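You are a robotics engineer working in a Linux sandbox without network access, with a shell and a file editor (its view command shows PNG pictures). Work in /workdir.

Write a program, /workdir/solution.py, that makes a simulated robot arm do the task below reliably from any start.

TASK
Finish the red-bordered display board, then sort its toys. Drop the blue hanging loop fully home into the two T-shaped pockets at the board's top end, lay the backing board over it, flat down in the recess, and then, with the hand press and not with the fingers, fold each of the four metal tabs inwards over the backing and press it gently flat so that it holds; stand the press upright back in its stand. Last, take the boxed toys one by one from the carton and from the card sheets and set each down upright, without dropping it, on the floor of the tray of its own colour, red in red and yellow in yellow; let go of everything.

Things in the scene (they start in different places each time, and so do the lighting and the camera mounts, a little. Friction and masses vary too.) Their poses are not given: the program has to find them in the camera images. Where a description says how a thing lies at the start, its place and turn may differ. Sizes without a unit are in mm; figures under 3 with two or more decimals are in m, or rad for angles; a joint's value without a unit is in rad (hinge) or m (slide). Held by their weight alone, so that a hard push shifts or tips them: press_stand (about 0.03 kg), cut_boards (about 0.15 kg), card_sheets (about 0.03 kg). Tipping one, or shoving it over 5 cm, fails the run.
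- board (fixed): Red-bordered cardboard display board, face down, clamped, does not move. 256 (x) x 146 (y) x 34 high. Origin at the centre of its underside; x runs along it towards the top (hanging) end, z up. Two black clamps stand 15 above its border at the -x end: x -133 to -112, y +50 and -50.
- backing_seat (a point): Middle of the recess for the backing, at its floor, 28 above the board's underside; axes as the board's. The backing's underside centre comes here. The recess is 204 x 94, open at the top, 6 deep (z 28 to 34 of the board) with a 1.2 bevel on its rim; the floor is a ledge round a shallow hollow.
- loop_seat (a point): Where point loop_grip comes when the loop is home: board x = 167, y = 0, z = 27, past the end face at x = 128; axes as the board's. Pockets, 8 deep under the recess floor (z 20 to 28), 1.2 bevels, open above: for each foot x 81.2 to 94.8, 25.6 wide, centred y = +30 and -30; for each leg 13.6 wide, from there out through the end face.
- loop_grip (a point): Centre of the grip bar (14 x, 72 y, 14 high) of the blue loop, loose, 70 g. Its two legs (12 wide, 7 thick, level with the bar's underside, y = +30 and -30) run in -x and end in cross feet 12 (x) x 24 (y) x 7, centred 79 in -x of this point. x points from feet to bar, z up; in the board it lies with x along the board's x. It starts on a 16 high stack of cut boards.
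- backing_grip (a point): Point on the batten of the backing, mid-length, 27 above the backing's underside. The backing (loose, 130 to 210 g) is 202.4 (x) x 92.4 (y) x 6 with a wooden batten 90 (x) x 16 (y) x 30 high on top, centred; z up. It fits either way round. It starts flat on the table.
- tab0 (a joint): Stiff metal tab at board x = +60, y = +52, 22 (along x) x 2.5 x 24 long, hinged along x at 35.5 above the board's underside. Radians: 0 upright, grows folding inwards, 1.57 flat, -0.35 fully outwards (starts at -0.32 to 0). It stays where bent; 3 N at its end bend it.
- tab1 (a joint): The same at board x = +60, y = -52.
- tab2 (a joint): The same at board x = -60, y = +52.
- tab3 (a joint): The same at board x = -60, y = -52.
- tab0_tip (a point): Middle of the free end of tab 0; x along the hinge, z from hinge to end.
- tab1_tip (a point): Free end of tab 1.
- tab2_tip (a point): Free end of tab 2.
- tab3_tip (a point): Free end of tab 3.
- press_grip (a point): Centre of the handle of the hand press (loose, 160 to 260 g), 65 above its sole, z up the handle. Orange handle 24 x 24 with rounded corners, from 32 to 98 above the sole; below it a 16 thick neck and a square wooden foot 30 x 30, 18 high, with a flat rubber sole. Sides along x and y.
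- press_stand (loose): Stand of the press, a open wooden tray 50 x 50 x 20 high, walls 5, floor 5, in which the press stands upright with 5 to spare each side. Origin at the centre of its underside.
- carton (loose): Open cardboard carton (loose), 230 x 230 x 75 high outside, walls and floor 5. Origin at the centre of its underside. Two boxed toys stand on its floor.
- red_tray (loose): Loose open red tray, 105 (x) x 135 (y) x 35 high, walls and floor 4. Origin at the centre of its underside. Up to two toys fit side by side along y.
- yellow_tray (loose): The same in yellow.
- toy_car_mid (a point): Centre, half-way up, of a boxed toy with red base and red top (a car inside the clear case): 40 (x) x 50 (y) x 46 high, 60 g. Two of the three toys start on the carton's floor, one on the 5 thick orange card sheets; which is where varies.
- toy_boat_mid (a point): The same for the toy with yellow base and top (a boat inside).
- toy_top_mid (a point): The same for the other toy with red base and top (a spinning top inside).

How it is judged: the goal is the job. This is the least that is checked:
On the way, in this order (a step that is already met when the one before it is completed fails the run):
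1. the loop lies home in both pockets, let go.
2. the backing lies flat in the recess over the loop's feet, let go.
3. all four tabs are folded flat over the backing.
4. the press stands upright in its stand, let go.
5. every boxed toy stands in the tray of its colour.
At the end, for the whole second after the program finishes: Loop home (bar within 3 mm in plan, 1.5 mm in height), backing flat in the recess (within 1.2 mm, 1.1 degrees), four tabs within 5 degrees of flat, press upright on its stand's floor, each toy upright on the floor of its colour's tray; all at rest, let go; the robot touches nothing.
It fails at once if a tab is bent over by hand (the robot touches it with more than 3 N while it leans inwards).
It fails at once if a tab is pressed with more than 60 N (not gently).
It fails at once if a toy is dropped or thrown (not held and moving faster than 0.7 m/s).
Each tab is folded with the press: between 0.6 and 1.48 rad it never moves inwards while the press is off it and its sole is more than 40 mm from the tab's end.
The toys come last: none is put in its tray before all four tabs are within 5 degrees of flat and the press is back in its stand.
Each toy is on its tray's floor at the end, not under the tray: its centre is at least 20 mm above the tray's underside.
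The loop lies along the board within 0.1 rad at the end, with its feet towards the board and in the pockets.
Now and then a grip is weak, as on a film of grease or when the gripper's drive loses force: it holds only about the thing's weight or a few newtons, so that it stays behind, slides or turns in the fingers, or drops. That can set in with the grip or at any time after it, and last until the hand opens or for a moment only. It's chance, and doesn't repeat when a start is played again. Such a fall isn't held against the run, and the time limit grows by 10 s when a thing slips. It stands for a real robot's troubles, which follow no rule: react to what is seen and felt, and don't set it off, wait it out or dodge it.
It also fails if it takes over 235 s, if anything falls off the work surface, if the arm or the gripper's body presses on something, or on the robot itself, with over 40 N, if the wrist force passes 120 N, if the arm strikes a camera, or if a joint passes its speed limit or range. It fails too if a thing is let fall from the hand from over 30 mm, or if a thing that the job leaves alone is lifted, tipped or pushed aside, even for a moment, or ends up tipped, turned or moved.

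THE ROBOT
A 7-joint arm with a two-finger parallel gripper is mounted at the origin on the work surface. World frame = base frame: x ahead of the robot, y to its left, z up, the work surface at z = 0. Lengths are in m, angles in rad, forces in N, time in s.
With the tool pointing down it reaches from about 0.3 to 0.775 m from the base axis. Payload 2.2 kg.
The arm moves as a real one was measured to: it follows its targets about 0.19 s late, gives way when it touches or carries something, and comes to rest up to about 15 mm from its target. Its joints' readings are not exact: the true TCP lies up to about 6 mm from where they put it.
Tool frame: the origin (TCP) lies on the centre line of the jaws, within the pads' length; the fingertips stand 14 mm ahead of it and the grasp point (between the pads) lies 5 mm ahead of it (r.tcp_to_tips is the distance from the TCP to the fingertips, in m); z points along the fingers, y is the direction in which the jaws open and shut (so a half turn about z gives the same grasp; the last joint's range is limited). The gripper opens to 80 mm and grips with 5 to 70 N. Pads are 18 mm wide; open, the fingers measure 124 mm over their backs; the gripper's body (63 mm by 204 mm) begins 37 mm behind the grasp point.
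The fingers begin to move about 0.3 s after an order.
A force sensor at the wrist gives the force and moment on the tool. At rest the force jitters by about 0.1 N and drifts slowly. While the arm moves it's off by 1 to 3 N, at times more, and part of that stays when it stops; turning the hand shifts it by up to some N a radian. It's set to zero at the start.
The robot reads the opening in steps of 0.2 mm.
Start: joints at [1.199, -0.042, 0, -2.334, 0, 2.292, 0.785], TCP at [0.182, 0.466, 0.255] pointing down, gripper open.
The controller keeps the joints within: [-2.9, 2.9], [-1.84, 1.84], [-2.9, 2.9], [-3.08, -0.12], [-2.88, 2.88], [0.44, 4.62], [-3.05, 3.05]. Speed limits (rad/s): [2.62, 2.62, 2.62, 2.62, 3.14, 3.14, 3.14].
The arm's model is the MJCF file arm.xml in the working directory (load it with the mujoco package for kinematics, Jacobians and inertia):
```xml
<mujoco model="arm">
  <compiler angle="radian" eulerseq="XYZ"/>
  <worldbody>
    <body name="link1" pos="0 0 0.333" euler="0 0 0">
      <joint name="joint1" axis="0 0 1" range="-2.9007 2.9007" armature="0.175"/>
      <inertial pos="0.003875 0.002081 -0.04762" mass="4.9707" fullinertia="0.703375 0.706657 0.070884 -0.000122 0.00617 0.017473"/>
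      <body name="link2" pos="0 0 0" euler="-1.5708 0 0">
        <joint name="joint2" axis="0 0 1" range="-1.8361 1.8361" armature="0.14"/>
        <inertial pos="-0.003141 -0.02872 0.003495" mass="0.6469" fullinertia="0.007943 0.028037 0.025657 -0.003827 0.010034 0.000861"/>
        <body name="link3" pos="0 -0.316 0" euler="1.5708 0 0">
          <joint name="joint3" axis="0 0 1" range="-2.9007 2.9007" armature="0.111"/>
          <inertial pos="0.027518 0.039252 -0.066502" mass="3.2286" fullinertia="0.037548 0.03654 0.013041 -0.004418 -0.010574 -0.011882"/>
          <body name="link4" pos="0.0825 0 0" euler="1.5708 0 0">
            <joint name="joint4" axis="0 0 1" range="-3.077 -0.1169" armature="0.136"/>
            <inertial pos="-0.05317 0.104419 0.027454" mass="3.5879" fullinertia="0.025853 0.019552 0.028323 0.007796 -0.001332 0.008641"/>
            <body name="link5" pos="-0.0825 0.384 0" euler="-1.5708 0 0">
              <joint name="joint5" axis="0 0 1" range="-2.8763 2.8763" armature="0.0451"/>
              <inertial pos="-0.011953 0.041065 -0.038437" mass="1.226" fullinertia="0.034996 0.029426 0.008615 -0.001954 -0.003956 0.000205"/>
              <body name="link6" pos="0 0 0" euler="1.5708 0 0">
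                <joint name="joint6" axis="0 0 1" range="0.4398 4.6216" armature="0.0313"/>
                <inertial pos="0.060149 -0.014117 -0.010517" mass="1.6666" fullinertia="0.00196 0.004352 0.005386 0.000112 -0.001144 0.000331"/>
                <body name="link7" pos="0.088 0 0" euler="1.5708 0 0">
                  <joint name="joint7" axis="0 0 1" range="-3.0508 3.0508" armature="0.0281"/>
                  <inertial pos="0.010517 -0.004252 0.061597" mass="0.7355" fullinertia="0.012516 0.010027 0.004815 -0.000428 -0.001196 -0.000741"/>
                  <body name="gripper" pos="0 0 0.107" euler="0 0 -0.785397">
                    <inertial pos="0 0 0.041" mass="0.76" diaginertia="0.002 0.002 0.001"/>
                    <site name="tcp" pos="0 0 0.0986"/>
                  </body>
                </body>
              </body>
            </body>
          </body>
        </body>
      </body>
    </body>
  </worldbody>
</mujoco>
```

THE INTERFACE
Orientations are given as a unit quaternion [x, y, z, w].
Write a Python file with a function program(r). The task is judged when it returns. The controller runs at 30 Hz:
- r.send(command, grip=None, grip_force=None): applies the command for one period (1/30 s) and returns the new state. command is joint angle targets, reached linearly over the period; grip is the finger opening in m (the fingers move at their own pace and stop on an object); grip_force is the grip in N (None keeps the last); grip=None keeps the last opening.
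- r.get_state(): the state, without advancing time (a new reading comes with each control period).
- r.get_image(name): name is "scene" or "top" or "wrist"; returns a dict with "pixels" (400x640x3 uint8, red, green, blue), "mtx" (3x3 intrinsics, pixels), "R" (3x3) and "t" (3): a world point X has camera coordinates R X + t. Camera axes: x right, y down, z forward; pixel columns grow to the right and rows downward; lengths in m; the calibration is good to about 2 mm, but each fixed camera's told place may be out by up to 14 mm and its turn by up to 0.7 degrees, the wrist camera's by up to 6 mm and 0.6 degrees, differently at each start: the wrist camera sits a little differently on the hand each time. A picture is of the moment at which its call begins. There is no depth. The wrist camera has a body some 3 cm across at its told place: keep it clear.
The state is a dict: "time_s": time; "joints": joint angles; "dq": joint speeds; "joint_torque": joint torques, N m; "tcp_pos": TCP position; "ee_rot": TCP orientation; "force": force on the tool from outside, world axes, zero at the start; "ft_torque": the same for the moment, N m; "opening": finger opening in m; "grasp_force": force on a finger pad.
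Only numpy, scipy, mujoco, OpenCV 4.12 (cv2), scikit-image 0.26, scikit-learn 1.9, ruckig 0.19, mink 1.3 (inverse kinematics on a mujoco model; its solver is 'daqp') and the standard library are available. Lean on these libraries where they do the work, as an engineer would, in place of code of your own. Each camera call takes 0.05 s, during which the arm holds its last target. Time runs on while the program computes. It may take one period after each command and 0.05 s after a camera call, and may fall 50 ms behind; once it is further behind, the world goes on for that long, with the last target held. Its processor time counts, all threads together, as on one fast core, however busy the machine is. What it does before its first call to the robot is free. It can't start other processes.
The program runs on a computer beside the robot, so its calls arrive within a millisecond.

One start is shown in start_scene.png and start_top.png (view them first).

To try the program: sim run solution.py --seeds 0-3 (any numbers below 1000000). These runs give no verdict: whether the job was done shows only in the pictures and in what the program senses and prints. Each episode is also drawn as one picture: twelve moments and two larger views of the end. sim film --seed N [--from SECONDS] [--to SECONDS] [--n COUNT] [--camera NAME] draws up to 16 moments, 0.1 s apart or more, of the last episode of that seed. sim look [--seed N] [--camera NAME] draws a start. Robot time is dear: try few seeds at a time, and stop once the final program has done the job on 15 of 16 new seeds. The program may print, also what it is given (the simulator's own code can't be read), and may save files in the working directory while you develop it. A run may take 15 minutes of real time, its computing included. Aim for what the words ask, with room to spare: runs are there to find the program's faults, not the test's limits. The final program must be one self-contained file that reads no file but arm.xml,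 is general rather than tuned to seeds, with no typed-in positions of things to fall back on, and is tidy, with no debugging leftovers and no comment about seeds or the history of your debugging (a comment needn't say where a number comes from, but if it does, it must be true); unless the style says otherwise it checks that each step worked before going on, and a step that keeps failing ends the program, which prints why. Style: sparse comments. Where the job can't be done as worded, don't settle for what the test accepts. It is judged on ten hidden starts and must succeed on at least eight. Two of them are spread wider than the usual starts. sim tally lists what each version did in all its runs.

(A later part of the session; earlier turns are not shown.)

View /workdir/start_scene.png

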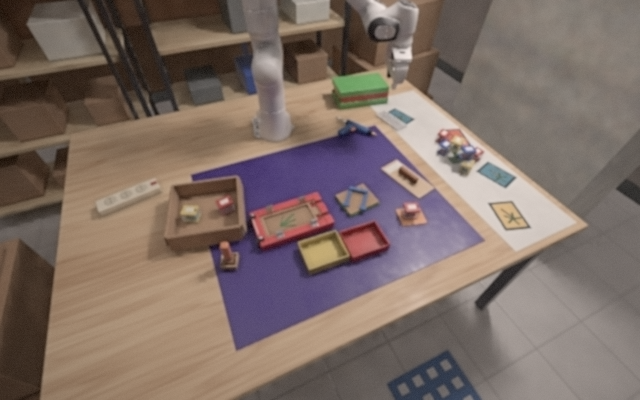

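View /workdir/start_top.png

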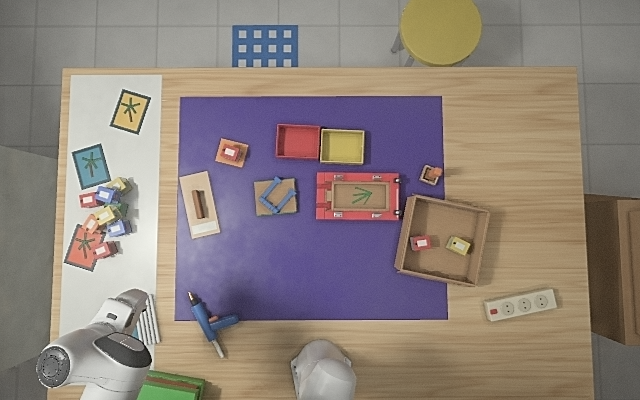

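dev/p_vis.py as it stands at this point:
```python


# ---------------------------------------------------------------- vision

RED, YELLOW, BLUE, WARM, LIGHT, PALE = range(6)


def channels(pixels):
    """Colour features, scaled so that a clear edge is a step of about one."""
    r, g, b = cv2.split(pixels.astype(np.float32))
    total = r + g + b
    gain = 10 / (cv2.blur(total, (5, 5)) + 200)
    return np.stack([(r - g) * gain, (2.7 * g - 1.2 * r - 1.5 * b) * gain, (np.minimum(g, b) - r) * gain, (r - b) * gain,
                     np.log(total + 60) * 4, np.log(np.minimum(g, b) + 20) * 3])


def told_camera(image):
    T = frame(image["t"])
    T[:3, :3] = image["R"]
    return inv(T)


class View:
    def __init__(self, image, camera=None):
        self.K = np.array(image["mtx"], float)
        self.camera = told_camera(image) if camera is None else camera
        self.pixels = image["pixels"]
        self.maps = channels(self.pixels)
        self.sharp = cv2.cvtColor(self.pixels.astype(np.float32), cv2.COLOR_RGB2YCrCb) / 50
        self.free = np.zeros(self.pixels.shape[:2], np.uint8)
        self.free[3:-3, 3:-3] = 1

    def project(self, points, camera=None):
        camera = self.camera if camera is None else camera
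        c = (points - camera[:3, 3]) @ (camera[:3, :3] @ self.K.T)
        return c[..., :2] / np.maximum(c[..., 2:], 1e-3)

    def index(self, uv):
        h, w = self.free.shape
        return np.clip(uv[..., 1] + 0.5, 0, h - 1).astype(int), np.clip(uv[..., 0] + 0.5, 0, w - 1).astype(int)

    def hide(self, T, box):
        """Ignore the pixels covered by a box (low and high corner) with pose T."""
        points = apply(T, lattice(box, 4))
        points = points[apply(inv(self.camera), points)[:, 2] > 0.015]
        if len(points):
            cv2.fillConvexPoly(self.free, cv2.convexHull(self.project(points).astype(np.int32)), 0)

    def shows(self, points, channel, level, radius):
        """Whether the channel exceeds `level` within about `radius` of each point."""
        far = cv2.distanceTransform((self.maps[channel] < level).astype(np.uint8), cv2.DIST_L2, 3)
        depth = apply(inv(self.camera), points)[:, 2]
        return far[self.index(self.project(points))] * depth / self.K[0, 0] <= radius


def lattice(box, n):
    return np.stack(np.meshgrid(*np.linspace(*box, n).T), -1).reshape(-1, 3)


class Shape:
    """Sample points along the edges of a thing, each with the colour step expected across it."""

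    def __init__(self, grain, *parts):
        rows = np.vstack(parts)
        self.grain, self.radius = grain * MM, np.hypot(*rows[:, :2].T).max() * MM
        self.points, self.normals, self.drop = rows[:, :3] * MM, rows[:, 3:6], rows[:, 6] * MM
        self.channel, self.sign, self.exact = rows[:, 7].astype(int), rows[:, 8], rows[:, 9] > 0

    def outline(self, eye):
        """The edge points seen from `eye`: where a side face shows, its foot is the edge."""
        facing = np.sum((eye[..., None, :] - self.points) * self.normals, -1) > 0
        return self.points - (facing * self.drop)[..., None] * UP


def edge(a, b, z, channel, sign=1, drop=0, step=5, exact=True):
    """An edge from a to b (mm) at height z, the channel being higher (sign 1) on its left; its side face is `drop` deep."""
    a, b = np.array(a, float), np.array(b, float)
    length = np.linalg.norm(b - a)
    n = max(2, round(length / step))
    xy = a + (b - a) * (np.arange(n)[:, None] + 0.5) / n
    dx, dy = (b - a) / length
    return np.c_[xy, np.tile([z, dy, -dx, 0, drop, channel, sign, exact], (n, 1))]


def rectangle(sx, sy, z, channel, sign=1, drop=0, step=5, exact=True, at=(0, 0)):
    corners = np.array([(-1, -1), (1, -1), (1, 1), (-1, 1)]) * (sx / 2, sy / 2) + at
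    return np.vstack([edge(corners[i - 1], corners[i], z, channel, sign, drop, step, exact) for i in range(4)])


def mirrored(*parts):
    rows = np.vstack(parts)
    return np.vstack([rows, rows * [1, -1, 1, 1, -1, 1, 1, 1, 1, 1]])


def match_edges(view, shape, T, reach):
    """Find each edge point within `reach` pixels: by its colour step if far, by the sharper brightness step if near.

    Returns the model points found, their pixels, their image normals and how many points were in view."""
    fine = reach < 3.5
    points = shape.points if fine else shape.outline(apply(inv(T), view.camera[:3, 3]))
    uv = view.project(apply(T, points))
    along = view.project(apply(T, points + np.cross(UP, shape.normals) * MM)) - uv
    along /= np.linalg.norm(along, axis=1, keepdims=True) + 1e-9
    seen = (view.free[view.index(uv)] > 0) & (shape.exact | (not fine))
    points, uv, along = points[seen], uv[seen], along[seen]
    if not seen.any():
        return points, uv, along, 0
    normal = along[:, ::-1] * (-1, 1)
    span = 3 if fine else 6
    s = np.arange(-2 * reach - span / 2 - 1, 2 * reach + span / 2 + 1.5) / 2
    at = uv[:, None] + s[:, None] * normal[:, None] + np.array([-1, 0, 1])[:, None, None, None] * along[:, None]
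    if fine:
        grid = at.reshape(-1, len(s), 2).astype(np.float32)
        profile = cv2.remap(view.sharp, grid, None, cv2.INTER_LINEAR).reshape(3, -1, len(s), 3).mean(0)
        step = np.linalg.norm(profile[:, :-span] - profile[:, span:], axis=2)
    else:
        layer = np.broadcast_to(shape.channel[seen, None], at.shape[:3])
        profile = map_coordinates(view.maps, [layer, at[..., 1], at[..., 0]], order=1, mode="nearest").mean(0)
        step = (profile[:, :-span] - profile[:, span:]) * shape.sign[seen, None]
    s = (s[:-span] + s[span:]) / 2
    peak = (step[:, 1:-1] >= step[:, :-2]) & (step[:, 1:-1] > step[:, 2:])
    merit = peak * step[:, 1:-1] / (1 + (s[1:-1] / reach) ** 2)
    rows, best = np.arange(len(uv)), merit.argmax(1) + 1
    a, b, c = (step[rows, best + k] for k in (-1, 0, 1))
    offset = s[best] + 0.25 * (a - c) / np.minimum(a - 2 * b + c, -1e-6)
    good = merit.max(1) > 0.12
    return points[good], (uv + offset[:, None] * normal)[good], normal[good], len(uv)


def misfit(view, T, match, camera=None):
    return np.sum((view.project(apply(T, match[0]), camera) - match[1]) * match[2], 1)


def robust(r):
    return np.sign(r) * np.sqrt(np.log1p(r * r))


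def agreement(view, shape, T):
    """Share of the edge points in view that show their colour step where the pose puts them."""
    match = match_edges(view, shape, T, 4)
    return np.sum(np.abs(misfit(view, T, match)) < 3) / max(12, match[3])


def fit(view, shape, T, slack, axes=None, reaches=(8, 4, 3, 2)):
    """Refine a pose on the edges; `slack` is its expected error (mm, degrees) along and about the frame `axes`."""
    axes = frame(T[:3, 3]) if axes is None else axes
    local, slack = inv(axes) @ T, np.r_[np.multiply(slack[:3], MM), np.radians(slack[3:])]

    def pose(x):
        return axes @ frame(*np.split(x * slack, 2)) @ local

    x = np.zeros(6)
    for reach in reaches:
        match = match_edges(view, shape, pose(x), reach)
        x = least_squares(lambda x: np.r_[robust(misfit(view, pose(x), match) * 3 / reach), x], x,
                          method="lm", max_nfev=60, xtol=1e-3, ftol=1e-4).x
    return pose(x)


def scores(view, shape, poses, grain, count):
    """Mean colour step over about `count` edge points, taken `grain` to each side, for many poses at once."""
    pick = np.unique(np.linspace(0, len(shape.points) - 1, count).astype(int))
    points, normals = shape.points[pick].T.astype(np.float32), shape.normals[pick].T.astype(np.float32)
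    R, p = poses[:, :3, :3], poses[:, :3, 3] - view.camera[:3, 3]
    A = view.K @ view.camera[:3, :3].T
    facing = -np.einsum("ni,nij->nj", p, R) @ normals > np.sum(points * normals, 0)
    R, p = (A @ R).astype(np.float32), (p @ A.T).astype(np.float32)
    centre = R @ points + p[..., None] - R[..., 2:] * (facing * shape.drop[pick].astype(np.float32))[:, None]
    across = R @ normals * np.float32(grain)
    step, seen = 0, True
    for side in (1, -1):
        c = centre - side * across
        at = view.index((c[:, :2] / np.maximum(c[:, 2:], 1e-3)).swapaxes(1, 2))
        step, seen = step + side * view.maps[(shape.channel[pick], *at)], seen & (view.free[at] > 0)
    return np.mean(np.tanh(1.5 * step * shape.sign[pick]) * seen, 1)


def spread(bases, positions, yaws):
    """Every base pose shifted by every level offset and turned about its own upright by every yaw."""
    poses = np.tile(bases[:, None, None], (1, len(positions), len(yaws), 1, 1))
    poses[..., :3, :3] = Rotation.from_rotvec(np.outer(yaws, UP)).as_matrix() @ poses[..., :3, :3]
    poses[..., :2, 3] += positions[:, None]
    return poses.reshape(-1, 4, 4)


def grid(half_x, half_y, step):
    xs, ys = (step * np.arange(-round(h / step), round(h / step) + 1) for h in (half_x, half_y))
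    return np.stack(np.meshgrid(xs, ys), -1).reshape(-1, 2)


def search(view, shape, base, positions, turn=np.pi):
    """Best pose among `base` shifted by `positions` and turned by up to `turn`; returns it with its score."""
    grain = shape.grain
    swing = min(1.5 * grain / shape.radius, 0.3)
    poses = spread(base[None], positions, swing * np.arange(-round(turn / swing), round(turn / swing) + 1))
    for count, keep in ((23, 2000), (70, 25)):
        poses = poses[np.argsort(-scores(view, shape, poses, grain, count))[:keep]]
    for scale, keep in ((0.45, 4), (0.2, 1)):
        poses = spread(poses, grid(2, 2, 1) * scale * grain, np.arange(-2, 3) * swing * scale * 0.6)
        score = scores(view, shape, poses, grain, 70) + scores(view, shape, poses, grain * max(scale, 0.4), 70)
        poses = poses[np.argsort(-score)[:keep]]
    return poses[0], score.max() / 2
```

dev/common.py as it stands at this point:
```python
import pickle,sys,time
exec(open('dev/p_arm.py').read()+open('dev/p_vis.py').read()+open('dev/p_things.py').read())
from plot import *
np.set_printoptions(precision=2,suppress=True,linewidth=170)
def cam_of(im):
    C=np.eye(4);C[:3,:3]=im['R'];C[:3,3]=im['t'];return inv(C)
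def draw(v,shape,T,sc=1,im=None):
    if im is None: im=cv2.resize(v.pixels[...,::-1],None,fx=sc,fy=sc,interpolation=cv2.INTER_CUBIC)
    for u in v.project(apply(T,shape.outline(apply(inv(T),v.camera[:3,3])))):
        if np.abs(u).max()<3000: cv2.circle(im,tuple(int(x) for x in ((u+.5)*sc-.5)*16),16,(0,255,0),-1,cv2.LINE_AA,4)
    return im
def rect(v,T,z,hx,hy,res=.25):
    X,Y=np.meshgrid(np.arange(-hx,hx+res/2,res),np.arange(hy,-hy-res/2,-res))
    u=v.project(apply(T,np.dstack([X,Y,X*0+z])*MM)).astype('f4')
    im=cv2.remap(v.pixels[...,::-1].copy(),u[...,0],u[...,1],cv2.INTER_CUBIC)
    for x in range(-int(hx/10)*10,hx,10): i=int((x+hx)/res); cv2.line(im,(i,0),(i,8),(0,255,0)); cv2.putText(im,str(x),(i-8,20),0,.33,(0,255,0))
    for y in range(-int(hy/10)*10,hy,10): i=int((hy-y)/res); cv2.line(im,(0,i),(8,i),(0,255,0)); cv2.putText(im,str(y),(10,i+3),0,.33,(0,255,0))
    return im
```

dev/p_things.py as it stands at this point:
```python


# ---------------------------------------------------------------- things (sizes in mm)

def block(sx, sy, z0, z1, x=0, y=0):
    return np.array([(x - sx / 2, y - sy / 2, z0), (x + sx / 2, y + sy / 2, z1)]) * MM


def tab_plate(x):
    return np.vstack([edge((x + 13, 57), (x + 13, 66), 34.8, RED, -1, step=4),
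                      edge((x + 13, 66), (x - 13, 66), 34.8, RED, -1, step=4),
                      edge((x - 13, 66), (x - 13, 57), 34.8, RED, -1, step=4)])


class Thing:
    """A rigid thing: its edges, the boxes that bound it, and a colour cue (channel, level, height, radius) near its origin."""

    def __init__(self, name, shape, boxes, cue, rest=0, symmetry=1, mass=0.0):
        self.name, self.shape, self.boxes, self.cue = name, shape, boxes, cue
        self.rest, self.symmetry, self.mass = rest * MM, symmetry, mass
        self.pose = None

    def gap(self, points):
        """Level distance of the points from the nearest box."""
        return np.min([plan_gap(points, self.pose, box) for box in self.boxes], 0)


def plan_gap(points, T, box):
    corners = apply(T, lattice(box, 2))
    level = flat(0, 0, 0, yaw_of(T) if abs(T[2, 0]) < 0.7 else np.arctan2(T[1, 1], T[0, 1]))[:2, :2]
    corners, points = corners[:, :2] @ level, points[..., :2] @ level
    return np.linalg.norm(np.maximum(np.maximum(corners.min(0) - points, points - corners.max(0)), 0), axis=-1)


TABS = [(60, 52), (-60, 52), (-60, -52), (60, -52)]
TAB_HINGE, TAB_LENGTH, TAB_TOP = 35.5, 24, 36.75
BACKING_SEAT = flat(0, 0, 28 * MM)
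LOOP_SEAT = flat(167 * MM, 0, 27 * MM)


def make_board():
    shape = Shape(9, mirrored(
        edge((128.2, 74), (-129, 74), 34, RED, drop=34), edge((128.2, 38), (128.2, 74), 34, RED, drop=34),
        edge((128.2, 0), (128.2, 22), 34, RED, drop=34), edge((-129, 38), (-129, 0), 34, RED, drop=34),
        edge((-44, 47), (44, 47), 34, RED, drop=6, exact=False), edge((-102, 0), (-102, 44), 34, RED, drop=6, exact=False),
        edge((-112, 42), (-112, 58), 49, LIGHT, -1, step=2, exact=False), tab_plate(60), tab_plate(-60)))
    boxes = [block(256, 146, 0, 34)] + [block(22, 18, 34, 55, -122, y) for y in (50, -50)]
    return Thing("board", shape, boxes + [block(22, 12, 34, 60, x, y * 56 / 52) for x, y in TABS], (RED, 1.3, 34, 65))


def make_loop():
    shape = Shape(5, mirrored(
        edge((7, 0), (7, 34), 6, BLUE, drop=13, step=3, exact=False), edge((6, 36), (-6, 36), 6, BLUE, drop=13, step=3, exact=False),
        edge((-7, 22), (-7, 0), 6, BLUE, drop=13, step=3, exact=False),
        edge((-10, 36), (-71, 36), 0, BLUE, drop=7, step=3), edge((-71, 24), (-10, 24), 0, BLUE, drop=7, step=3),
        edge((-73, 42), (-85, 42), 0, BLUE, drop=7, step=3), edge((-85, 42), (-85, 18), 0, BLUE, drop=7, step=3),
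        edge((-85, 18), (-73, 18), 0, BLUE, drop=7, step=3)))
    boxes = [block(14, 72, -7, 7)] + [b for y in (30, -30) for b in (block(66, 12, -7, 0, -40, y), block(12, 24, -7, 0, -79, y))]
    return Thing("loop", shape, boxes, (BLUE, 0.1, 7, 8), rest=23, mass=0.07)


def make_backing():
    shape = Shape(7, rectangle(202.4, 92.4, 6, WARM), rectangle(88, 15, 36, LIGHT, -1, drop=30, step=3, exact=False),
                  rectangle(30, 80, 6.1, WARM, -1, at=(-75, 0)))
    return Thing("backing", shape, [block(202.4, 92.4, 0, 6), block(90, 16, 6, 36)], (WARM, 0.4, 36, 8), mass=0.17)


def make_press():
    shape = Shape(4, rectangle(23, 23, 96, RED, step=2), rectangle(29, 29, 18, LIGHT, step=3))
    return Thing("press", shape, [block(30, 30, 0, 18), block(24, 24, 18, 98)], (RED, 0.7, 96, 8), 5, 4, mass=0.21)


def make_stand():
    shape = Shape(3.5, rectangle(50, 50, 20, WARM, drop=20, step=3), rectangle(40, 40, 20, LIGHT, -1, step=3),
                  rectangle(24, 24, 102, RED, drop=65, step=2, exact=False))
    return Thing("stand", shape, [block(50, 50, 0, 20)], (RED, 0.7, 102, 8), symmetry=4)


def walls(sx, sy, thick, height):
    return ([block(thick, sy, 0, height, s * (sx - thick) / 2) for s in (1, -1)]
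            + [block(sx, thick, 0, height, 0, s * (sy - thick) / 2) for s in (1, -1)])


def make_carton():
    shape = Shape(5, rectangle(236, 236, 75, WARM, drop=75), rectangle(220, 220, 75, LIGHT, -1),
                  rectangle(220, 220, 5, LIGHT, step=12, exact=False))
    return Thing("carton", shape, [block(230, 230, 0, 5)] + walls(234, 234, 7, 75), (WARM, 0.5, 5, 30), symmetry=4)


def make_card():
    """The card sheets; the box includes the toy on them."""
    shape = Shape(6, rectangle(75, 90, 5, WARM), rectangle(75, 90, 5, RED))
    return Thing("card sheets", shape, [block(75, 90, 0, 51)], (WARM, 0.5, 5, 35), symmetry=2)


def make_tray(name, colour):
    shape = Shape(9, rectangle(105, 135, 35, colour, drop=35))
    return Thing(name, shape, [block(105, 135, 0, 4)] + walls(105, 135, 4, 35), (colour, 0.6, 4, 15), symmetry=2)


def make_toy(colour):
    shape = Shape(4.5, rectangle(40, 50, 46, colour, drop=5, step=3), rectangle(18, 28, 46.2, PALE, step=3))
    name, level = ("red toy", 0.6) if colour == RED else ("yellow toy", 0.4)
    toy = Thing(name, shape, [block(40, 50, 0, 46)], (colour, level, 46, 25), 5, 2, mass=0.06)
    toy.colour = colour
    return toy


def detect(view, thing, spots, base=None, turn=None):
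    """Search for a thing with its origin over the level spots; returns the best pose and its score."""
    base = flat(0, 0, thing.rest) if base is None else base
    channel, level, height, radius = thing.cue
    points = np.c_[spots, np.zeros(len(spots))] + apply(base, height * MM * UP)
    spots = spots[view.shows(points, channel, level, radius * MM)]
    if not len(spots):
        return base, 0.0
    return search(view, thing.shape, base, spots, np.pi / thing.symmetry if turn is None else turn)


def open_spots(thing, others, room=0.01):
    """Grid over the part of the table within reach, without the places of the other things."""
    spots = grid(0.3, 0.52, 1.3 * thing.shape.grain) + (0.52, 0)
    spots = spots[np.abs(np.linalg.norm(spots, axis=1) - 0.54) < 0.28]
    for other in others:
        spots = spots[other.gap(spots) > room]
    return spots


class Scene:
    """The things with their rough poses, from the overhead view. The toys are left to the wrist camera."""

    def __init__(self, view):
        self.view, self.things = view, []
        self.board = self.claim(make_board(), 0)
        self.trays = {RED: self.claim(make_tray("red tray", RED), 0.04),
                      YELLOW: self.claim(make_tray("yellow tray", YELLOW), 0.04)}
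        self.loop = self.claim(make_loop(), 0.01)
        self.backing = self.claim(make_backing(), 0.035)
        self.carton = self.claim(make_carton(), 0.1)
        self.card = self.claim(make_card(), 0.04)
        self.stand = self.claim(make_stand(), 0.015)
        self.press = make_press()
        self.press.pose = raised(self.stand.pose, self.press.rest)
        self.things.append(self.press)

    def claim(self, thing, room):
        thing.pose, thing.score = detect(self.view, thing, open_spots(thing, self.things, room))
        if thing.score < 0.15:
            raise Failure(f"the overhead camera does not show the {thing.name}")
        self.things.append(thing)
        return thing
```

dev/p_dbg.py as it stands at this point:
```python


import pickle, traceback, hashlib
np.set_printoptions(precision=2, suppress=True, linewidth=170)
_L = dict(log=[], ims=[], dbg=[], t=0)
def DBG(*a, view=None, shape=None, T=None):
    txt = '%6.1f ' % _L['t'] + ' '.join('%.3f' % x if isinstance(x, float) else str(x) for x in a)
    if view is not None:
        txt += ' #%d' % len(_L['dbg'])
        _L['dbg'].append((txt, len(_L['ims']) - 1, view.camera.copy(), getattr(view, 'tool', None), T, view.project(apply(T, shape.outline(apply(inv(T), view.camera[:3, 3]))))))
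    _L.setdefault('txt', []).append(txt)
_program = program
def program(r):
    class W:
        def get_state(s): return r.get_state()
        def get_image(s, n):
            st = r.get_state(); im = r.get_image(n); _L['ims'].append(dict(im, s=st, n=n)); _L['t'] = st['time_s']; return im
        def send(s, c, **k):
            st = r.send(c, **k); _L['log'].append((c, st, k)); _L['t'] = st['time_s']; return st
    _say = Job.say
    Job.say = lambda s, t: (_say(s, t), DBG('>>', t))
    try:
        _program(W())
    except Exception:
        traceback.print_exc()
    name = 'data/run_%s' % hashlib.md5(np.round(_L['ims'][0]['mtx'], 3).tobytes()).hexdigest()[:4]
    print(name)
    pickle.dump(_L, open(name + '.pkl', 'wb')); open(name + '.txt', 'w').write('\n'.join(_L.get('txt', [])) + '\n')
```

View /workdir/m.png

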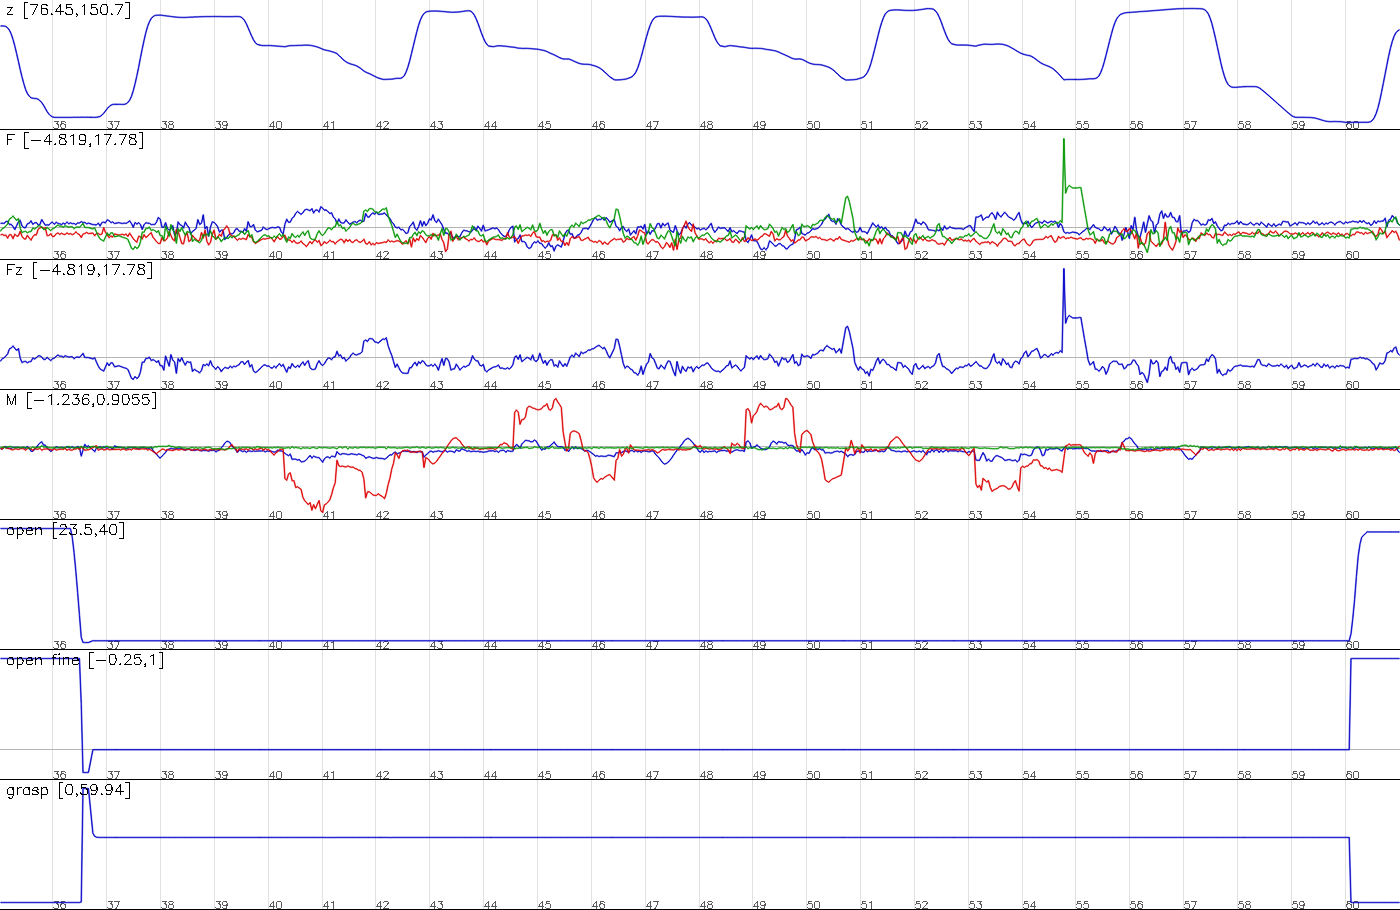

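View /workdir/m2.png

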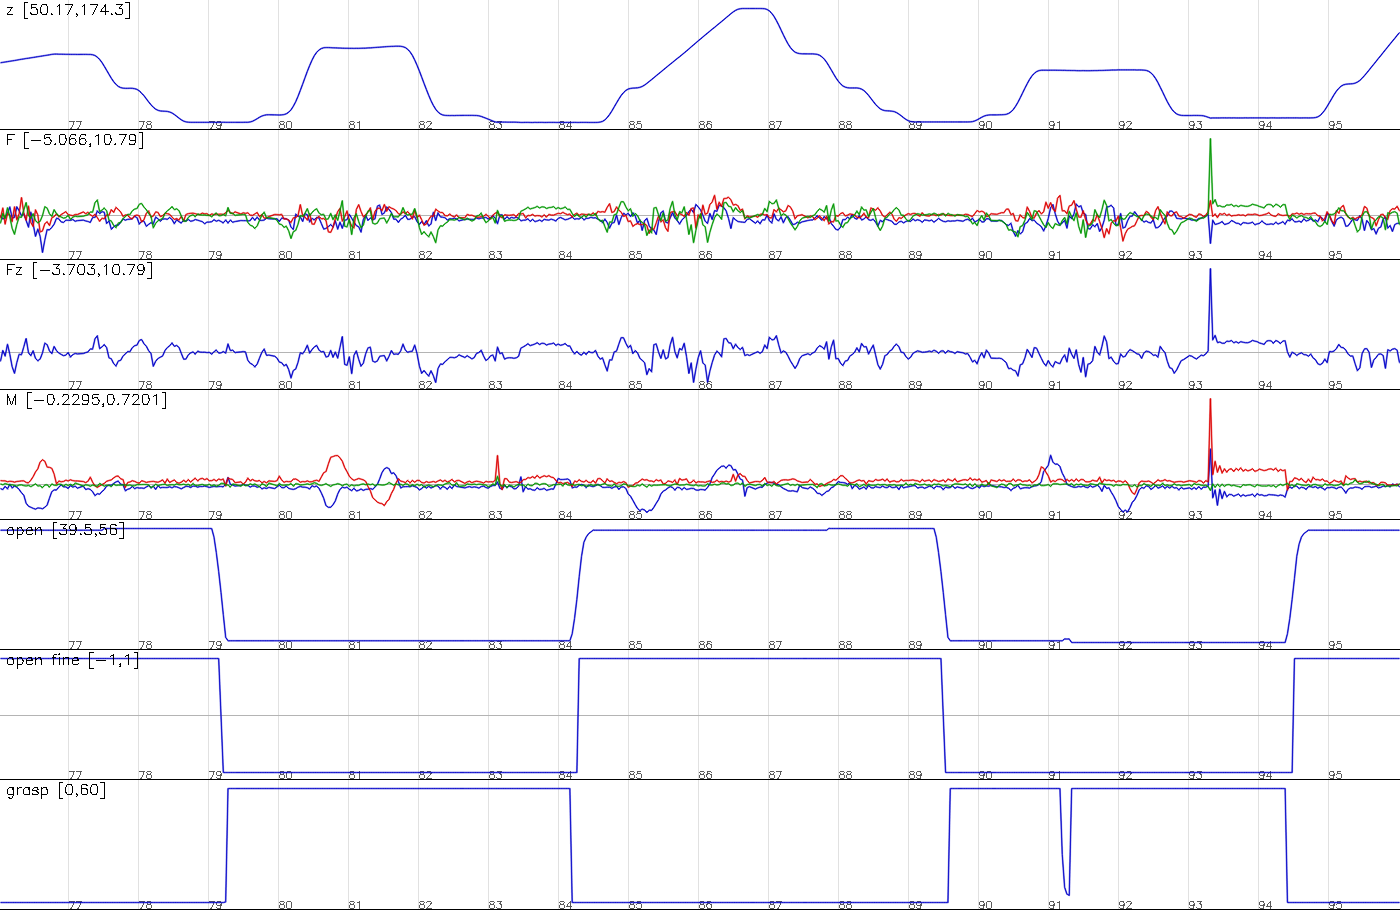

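```bash
cd /workdir; cat > dev/p_vis.py <<'E'


# ---------------------------------------------------------------- vision

RED, YELLOW, BLUE, WARM, LIGHT, PALE = range(6)


def channels(pixels):
    """Colour features, scaled so that a clear edge is a step of about one."""
    r, g, b = cv2.split(pixels)
    total = r + g + b
    gain = 10 / (cv2.blur(total, (5, 5)) + 200)
    return np.stack([(r - g) * gain, (2.7 * g - 1.2 * r - 1.5 * b) * gain, (np.minimum(g, b) - r) * gain,
                     (r - b) * gain, np.log(total + 60) * 4, np.log(np.minimum(g, b) + 20) * 3])


def told_camera(image):
    T = frame(image["t"])
    T[:3, :3] = image["R"]
    return inv(T)


def lattice(box, n):
    return np.stack(np.meshgrid(*np.linspace(*box, n).T), -1).reshape(-1, 3)


class View:
    """A picture with its camera pose and, for the wrist camera, the joints and the tool pose."""

    def __init__(self, image, camera, joints=None, tool=None):
        self.K, self.camera, self.joints, self.tool = np.array(image["mtx"], float), camera, joints, tool
        pixels = image["pixels"].astype(np.float32)
        self.maps = channels(pixels)
        self.sharp = cv2.cvtColor(pixels, cv2.COLOR_RGB2YCrCb) / 50
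        self.free = np.zeros(pixels.shape[:2], np.uint8)
        self.free[3:-3, 3:-3] = 1

    def project(self, points, camera=None):
        camera = self.camera if camera is None else camera
        c = (points - camera[:3, 3]) @ (camera[:3, :3] @ self.K.T)
        return c[..., :2] / np.maximum(c[..., 2:], 1e-3)

    def index(self, uv):
        h, w = self.free.shape
        return np.clip(uv[..., 1] + 0.5, 0, h - 1).astype(int), np.clip(uv[..., 0] + 0.5, 0, w - 1).astype(int)

    def hide(self, T, boxes):
        """Ignore the pixels covered by the boxes (low and high corner each) of a body with pose T."""
        for box in boxes:
            points = apply(T, lattice(box + [[-2 * MM], [2 * MM]], 4))
            points = points[apply(inv(self.camera), points)[:, 2] > 0.015]
            if len(points):
                cv2.fillConvexPoly(self.free, cv2.convexHull(self.project(points).astype(np.int32)), 0)

    def shows(self, points, channel, level, radius):
        """Whether the channel exceeds `level` within about `radius` of each point."""
        far = cv2.distanceTransform((self.maps[channel] < level).astype(np.uint8), cv2.DIST_L2, 3)
        at = self.index(self.project(points))
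        return far[at] * apply(inv(self.camera), points)[:, 2] / self.K[0, 0] <= radius


class Shape:
    """Points along the edges of a thing's faces, each with the colour step expected across it.

    `grain` (mm) is how far to each side of an edge the colours stay the same."""

    def __init__(self, grain, *parts):
        rows = np.vstack(parts)
        self.points, self.normals, self.faces = rows[:, :3] * MM, rows[:, 3:6], rows[:, 6:9]
        self.drop, self.channel, self.sign, self.exact = rows[:, 9] * MM, rows[:, 10].astype(int), rows[:, 11], rows[:, 12] > 0
        self.grain, self.radius = grain * MM, np.hypot(*self.points[:, :2].T).max()

    def visible(self, eye):
        return np.sum((eye - self.points) * self.faces, 1) > 0.15 * np.linalg.norm(eye)

    def outline(self, eye):
        """Where the colour changes as seen from `eye`: at the far end of an adjoining face, if that shows."""
        shows = np.sum((eye - self.points) * self.normals, 1) > 0
        return self.points - (shows * self.drop)[:, None] * self.faces


def edge(a, b, z, channel, sign=1, drop=0, step=5, exact=True):
    """An edge from a to b (mm) of a face at height z, with the channel higher (sign 1) or lower on its left.

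    `drop` is the depth of an adjoining face of the same colour; rounded edges are not `exact`."""
    a, b = np.array(a, float), np.array(b, float)
    length = np.linalg.norm(b - a)
    n = max(2, round(length / step))
    xy = a + (b - a) * (np.arange(n)[:, None] + 0.5) / n
    dx, dy = (b - a) / length
    return np.c_[xy, np.tile([z, dy, -dx, 0, 0, 0, 1, drop, channel, sign, exact], (n, 1))]


def rectangle(sx, sy, z, channel, at=(0, 0), **options):
    corners = np.array([(-1, -1), (1, -1), (1, 1), (-1, 1)]) * (sx / 2, sy / 2) + at
    return np.vstack([edge(corners[i - 1], corners[i], z, channel, **options) for i in range(4)])


def mapped(matrix, *parts):
    rows = np.vstack(parts)
    return np.c_[rows[:, :9] @ np.kron(np.eye(3), np.transpose(matrix)), rows[:, 9:]]


def mirrored(*parts):
    return np.vstack([*parts, mapped(np.diag([1, -1, 1]), *parts)])


def on_side(k, *parts):
    """Edges drawn as (across, up) at a distance z from the axis, moved to side k of four."""
    return mapped(flat(0, 0, 0, k * np.pi / 2)[:3, :3] @ [(0, 0, 1), (1, 0, 0), (0, 1, 0)], *parts)


def match_edges(view, shape, T, reach):
    """Find each edge point within `reach` pixels: by its colour step if far, by the sharper brightness step if near.

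    Returns the model points found, their pixels, their image normals and how many points were in view."""
    fine = reach < 3.5
    eye = apply(inv(T), view.camera[:3, 3])
    points = shape.points if fine else shape.outline(eye)
    uv = view.project(apply(T, points))
    along = view.project(apply(T, points + np.cross(shape.faces, shape.normals) * MM)) - uv
    along /= np.linalg.norm(along, axis=1, keepdims=True) + 1e-9
    seen = (view.free[view.index(uv)] > 0) & shape.visible(eye) & (shape.exact | (not fine))
    points, uv, along = points[seen], uv[seen], along[seen]
    if not seen.any():
        return points, uv, along, 0
    normal = along[:, ::-1] * (-1, 1)
    span = 3 if fine else 6
    s = np.arange(-2 * reach - span / 2 - 1, 2 * reach + span / 2 + 1.5) / 2
    at = uv[:, None] + s[:, None] * normal[:, None] + np.array([-1, 0, 1])[:, None, None, None] * along[:, None]
    if fine:
        profile = cv2.remap(view.sharp, at.reshape(-1, len(s), 2).astype(np.float32), None, cv2.INTER_LINEAR)
        profile = profile.reshape(3, -1, len(s), 3).mean(0)
        step = np.linalg.norm(profile[:, :-span] - profile[:, span:], axis=2)
    else:
        layer = np.broadcast_to(shape.channel[seen, None], at.shape[:3])
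        profile = map_coordinates(view.maps, [layer, at[..., 1], at[..., 0]], order=1, mode="nearest").mean(0)
        step = (profile[:, :-span] - profile[:, span:]) * shape.sign[seen, None]
    s = (s[:-span] + s[span:]) / 2
    peak = (step[:, 1:-1] >= step[:, :-2]) & (step[:, 1:-1] > step[:, 2:])
    merit = peak * step[:, 1:-1] / (1 + (s[1:-1] / reach) ** 2)
    rows, best = np.arange(len(uv)), merit.argmax(1) + 1
    a, b, c = (step[rows, best + k] for k in (-1, 0, 1))
    offset = s[best] + 0.25 * (a - c) / np.minimum(a - 2 * b + c, -1e-6)
    good = merit.max(1) > 0.12
    return points[good], (uv + offset[:, None] * normal)[good], normal[good], len(uv)


def misfit(view, T, match, camera=None):
    return np.sum((view.project(apply(T, match[0]), camera) - match[1]) * match[2], 1)


def robust(r):
    return np.sign(r) * np.sqrt(np.log1p(r * r))


def agreement(view, shape, T):
    """Share of the edge points in view that show their colour step where the pose puts them."""
    match = match_edges(view, shape, T, 4)
    return np.sum(np.abs(misfit(view, T, match)) < 3) / max(12, match[3])


def fit(views, shape, T, slack, axes=None, reaches=(8, 4, 3, 2)):
    """Refine a pose on the edges; `slack` is its expected error (mm, degrees) along and about the frame `axes`."""
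    axes = frame(T[:3, 3]) if axes is None else axes
    local, slack = inv(axes) @ T, np.r_[np.multiply(slack[:3], MM), np.radians(slack[3:])]

    def pose(x):
        return axes @ frame(x[:3] * slack[:3], x[3:] * slack[3:]) @ local

    def errors(x):
        return np.concatenate([robust(misfit(v, pose(x), m) * 3 / reach) for v, m in zip(views, matches)] + [x])

    x = np.zeros(6)
    for reach in reaches:
        matches = [match_edges(view, shape, pose(x), reach) for view in views]
        x = least_squares(errors, x, method="lm", max_nfev=60, xtol=1e-3, ftol=1e-4).x
    return pose(x)


def scores(view, shape, poses, grain, count):
    """Mean colour step over about `count` edge points, taken `grain` to each side, for many poses at once."""
    pick = np.unique(np.linspace(0, len(shape.points) - 1, count).astype(int))
    points, normals, faces = (a[pick].T.astype(np.float32) for a in (shape.points, shape.normals, shape.faces))
    R, p = poses[:, :3, :3], poses[:, :3, 3] - view.camera[:3, 3]
    eye = -np.einsum("ni,nij->nj", p, R).astype(np.float32)
    visible = eye @ faces - np.sum(points * faces, 0) > 0.15 * np.linalg.norm(eye, axis=1, keepdims=True)
    drop = (eye @ normals > np.sum(points * normals, 0)) * shape.drop[pick].astype(np.float32)
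    A = view.K @ view.camera[:3, :3].T
    R, p = (A @ R).astype(np.float32), (p @ A.T).astype(np.float32)
    centre = R @ points + p[..., None] - (R @ faces) * drop[:, None]
    across = R @ normals * np.float32(grain)
    step, seen = 0, visible
    for side in (1, -1):
        c = centre - side * across
        at = view.index((c[:, :2] / np.maximum(c[:, 2:], 1e-3)).swapaxes(1, 2))
        step, seen = step + side * view.maps[(shape.channel[pick], *at)], seen & (view.free[at] > 0)
    return np.sum(np.tanh(1.5 * step * shape.sign[pick]) * seen, 1) / np.maximum(visible.sum(1), 0.35 * len(pick))


def spread(bases, shifts, yaws):
    """Every base pose with every level shift and every turn about its own upright."""
    poses = np.tile(bases[:, None, None], (1, len(shifts), len(yaws), 1, 1))
    poses[..., :3, :3] = Rotation.from_rotvec(np.outer(yaws, UP)).as_matrix() @ poses[..., :3, :3]
    poses[..., :2, 3] += shifts[:, None]
    return poses.reshape(-1, 4, 4)


def grid(half_x, half_y, step):
    xs, ys = (step * np.arange(-round(h / step), round(h / step) + 1) for h in (half_x, half_y))
    return np.stack(np.meshgrid(xs, ys), -1).reshape(-1, 2)


def search(view, shape, base, shifts, turn):
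    """Best pose among `base` with the level shifts and turned by up to `turn`; returns it with its score."""
    grain = shape.grain
    swing = min(1.5 * grain / shape.radius, 0.3)
    poses = spread(base[None], shifts, swing * np.arange(-round(turn / swing), round(turn / swing) + 1))
    for count, keep in ((23, 2000), (70, 25)):
        poses = poses[np.argsort(-scores(view, shape, poses, grain, count))[:keep]]
    for scale, keep in ((0.45, 4), (0.2, 1)):
        poses = spread(poses, grid(2, 2, 1) * scale * grain, np.arange(-2, 3) * swing * scale * 0.6)
        score = scores(view, shape, poses, grain, 70) + scores(view, shape, poses, grain * 0.45, 70)
        poses = poses[np.argsort(-score)[:keep]]
    return poses[0], score.max() / 2
E
python - <<'E'
s=open('dev/p_things.py').read()
s=s.replace("RED, -1,","RED, sign=-1,").replace("LIGHT, -1","LIGHT, sign=-1").replace("WARM, -1","WARM, sign=-1")
s=s.replace("rectangle(202.4, 92.4, 6, WARM)","rectangle(202.4, 92.4, 6, YELLOW)")
s=s.replace('''    def __init__(self, name, shape, boxes, cue, rest=0, symmetry=1, mass=0.0):
        self.name, self.shape, self.boxes, self.cue = name, shape, boxes, cue
''','''    def __init__(self, name, shape, boxes, cue, rest=0, symmetry=1, mass=0.0, all_round=None):
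        self.name, self.shape, self.all_round, self.boxes, self.cue = name, shape, all_round or shape, boxes, cue
''')
i=s.index('def make_press');j=s.index('def make_stand')
s=s[:i]+'''def make_press():
    side = [edge((11, 36), (11, 94), 10, RED, drop=20, step=4, exact=False),
            edge((-11, 94), (-11, 36), 10, RED, drop=20, step=4, exact=False),
            edge((-9, 33), (9, 33), 11, RED, step=2, exact=False), edge((9, 97), (-9, 97), 10, RED, drop=20, step=3, exact=False),
            edge((15, 3), (15, 18), 15, WARM, drop=30, step=4), edge((-15, 18), (-15, 3), 15, WARM, drop=30, step=4),
            edge((-14, 0), (14, 0), 15, LIGHT, sign=-1, step=2)]
    shape = Shape(3.5, rectangle(22, 22, 97, RED, drop=64, step=4, exact=False), *[on_side(k, *side) for k in range(4)])
    return Thing("press", shape, [block(30, 30, 0, 18), block(24, 24, 18, 98)], (RED, 0.7, 96, 8), 5, 4, mass=0.21)


'''+s[j:]
i=s.index('def make_toy');j=s.index('def detect')
s=s[:i]+'''def make_toy(colour):
    top = [rectangle(40, 50, 46, colour, drop=5, step=3), rectangle(18, 28, 46.2, PALE, step=1.7)]
    sides = [on_side(k, edge((-w, 40), (w, 40), d, colour, step=3), edge((w, 46), (-w, 46), d, colour, drop=2 * d, step=3),
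                     edge((w, 6), (-w, 6), d, colour, step=3), edge((-w, 0), (w, 0), d, colour, drop=2 * d, step=3))
             for k, (w, d) in enumerate([(25, 20), (20, 25)] * 2)]
    bottom = mapped(np.diag([1, -1, -1]), rectangle(40, 50, 0, colour, drop=5, step=3))
    name, level = ("red toy", 0.6) if colour == RED else ("yellow toy", 0.4)
    toy = Thing(name, Shape(4.5, *top), [block(40, 50, 0, 46)], (colour, level, 46, 25), 5, 2, 0.06, Shape(3, *top, *sides, bottom))
    toy.colour = colour
    return toy


'''+s[j:]
open('dev/p_things.py','w').write(s)
s=open('dev/common.py').read()
s=s.replace("open('dev/p_things.py').read())","open('dev/p_things.py').read()+open('dev/p_job.py').read())\nDBG=lambda *a,**k:None")
s=s.replace("for u in v.project(apply(T,shape.outline(apply(inv(T),v.camera[:3,3])))):","eye=apply(inv(T),v.camera[:3,3])\n    for u in v.project(apply(T,shape.outline(eye)[shape.visible(eye)])):")
s+='''
def load_view(L,k):
    txt,i,cam,tool,T,uv=L['dbg'][k];im=L['ims'][i];v=View(im,cam,im['s']['joints'],tool);v.pixels=im['pixels'];v.hide(tool,finger_boxes(im['s']['opening']));return v,T,txt
'''
open('dev/common.py','w').write(s)
s=open('dev/p_dbg.py').read()
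s=s.replace("view.project(apply(T, shape.outline(apply(inv(T), view.camera[:3, 3]))))","view.project(apply(T, shape.outline(apply(inv(T), view.camera[:3, 3]))[shape.visible(apply(inv(T), view.camera[:3, 3]))]))")
open('dev/p_dbg.py','w').write(s)
E
cat > dev/h1.py <<'E'
from common import *
L=pickle.load(open('data/run_5a0b.pkl','rb'));zs=np.arange(-10,25,.25);rows=[];out=[]
for th,ks in ((make_loop(),[1,2,3]),(make_backing(),[7,8,9]),(make_press(),[13,14,15,16,17,18,21,23]),(make_toy(YELLOW),[32,33,34]),(make_toy(RED),[36,37,38])):
    v,T,_=load_view(L,ks[0]);G=inv(v.tool)@T
    if 'toy' in th.name: G=inv(grasp(38,np.pi/2))
    S=[]
    for k in ks:
        v,_,txt=load_view(L,k);P=np.array([v.tool@frame(z*MM*UP)@G for z in zs])
        s=scores(v,th.all_round,P,.8*MM,1000);S.append(s);print(th.name,k,zs[s.argmax()],s.max().round(2),s[40].round(2))
        if k in (14,17,23,33,37,38): out.append(draw(v,th.all_round,P[s.argmax()])[180:,200:520]);out[-1]=cv2.resize(out[-1],None,fx=1.6,fy=1.6)
    rows.append((th.name,S))
plot(zs,rows,'m2.png',W=900,H=130);mos(out,3)
E
python dev/h1.py
```

View /workdir/m.png

View /workdir/m2.png

```text
loop 1 -0.75 0.23 0.22
loop 2 0.25 0.23 0.23
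loop 3 -1.25 0.2 0.19
backing 7 -0.25 0.23 0.23
backing 8 0.0 0.23 0.23
backing 9 -0.25 0.24 0.23
press 13 -4.25 0.21 0.11
press 14 -4.25 0.18 0.0
press 15 -4.25 0.23 0.01
press 16 -9.5 0.22 0.0
press 17 -10.0 0.25 0.04
press 18 -10.0 0.22 0.03
press 21 -9.75 0.25 -0.01
press 23 -10.0 0.21 0.01
yellow toy 32 0.75 0.21 0.19
yellow toy 33 2.0 0.23 0.19
yellow toy 34 1.0 0.22 0.17
red toy 36 0.25 0.31 0.3
red toy 37 0.25 0.31 0.31
red toy 38 5.75 0.3 0.0
```

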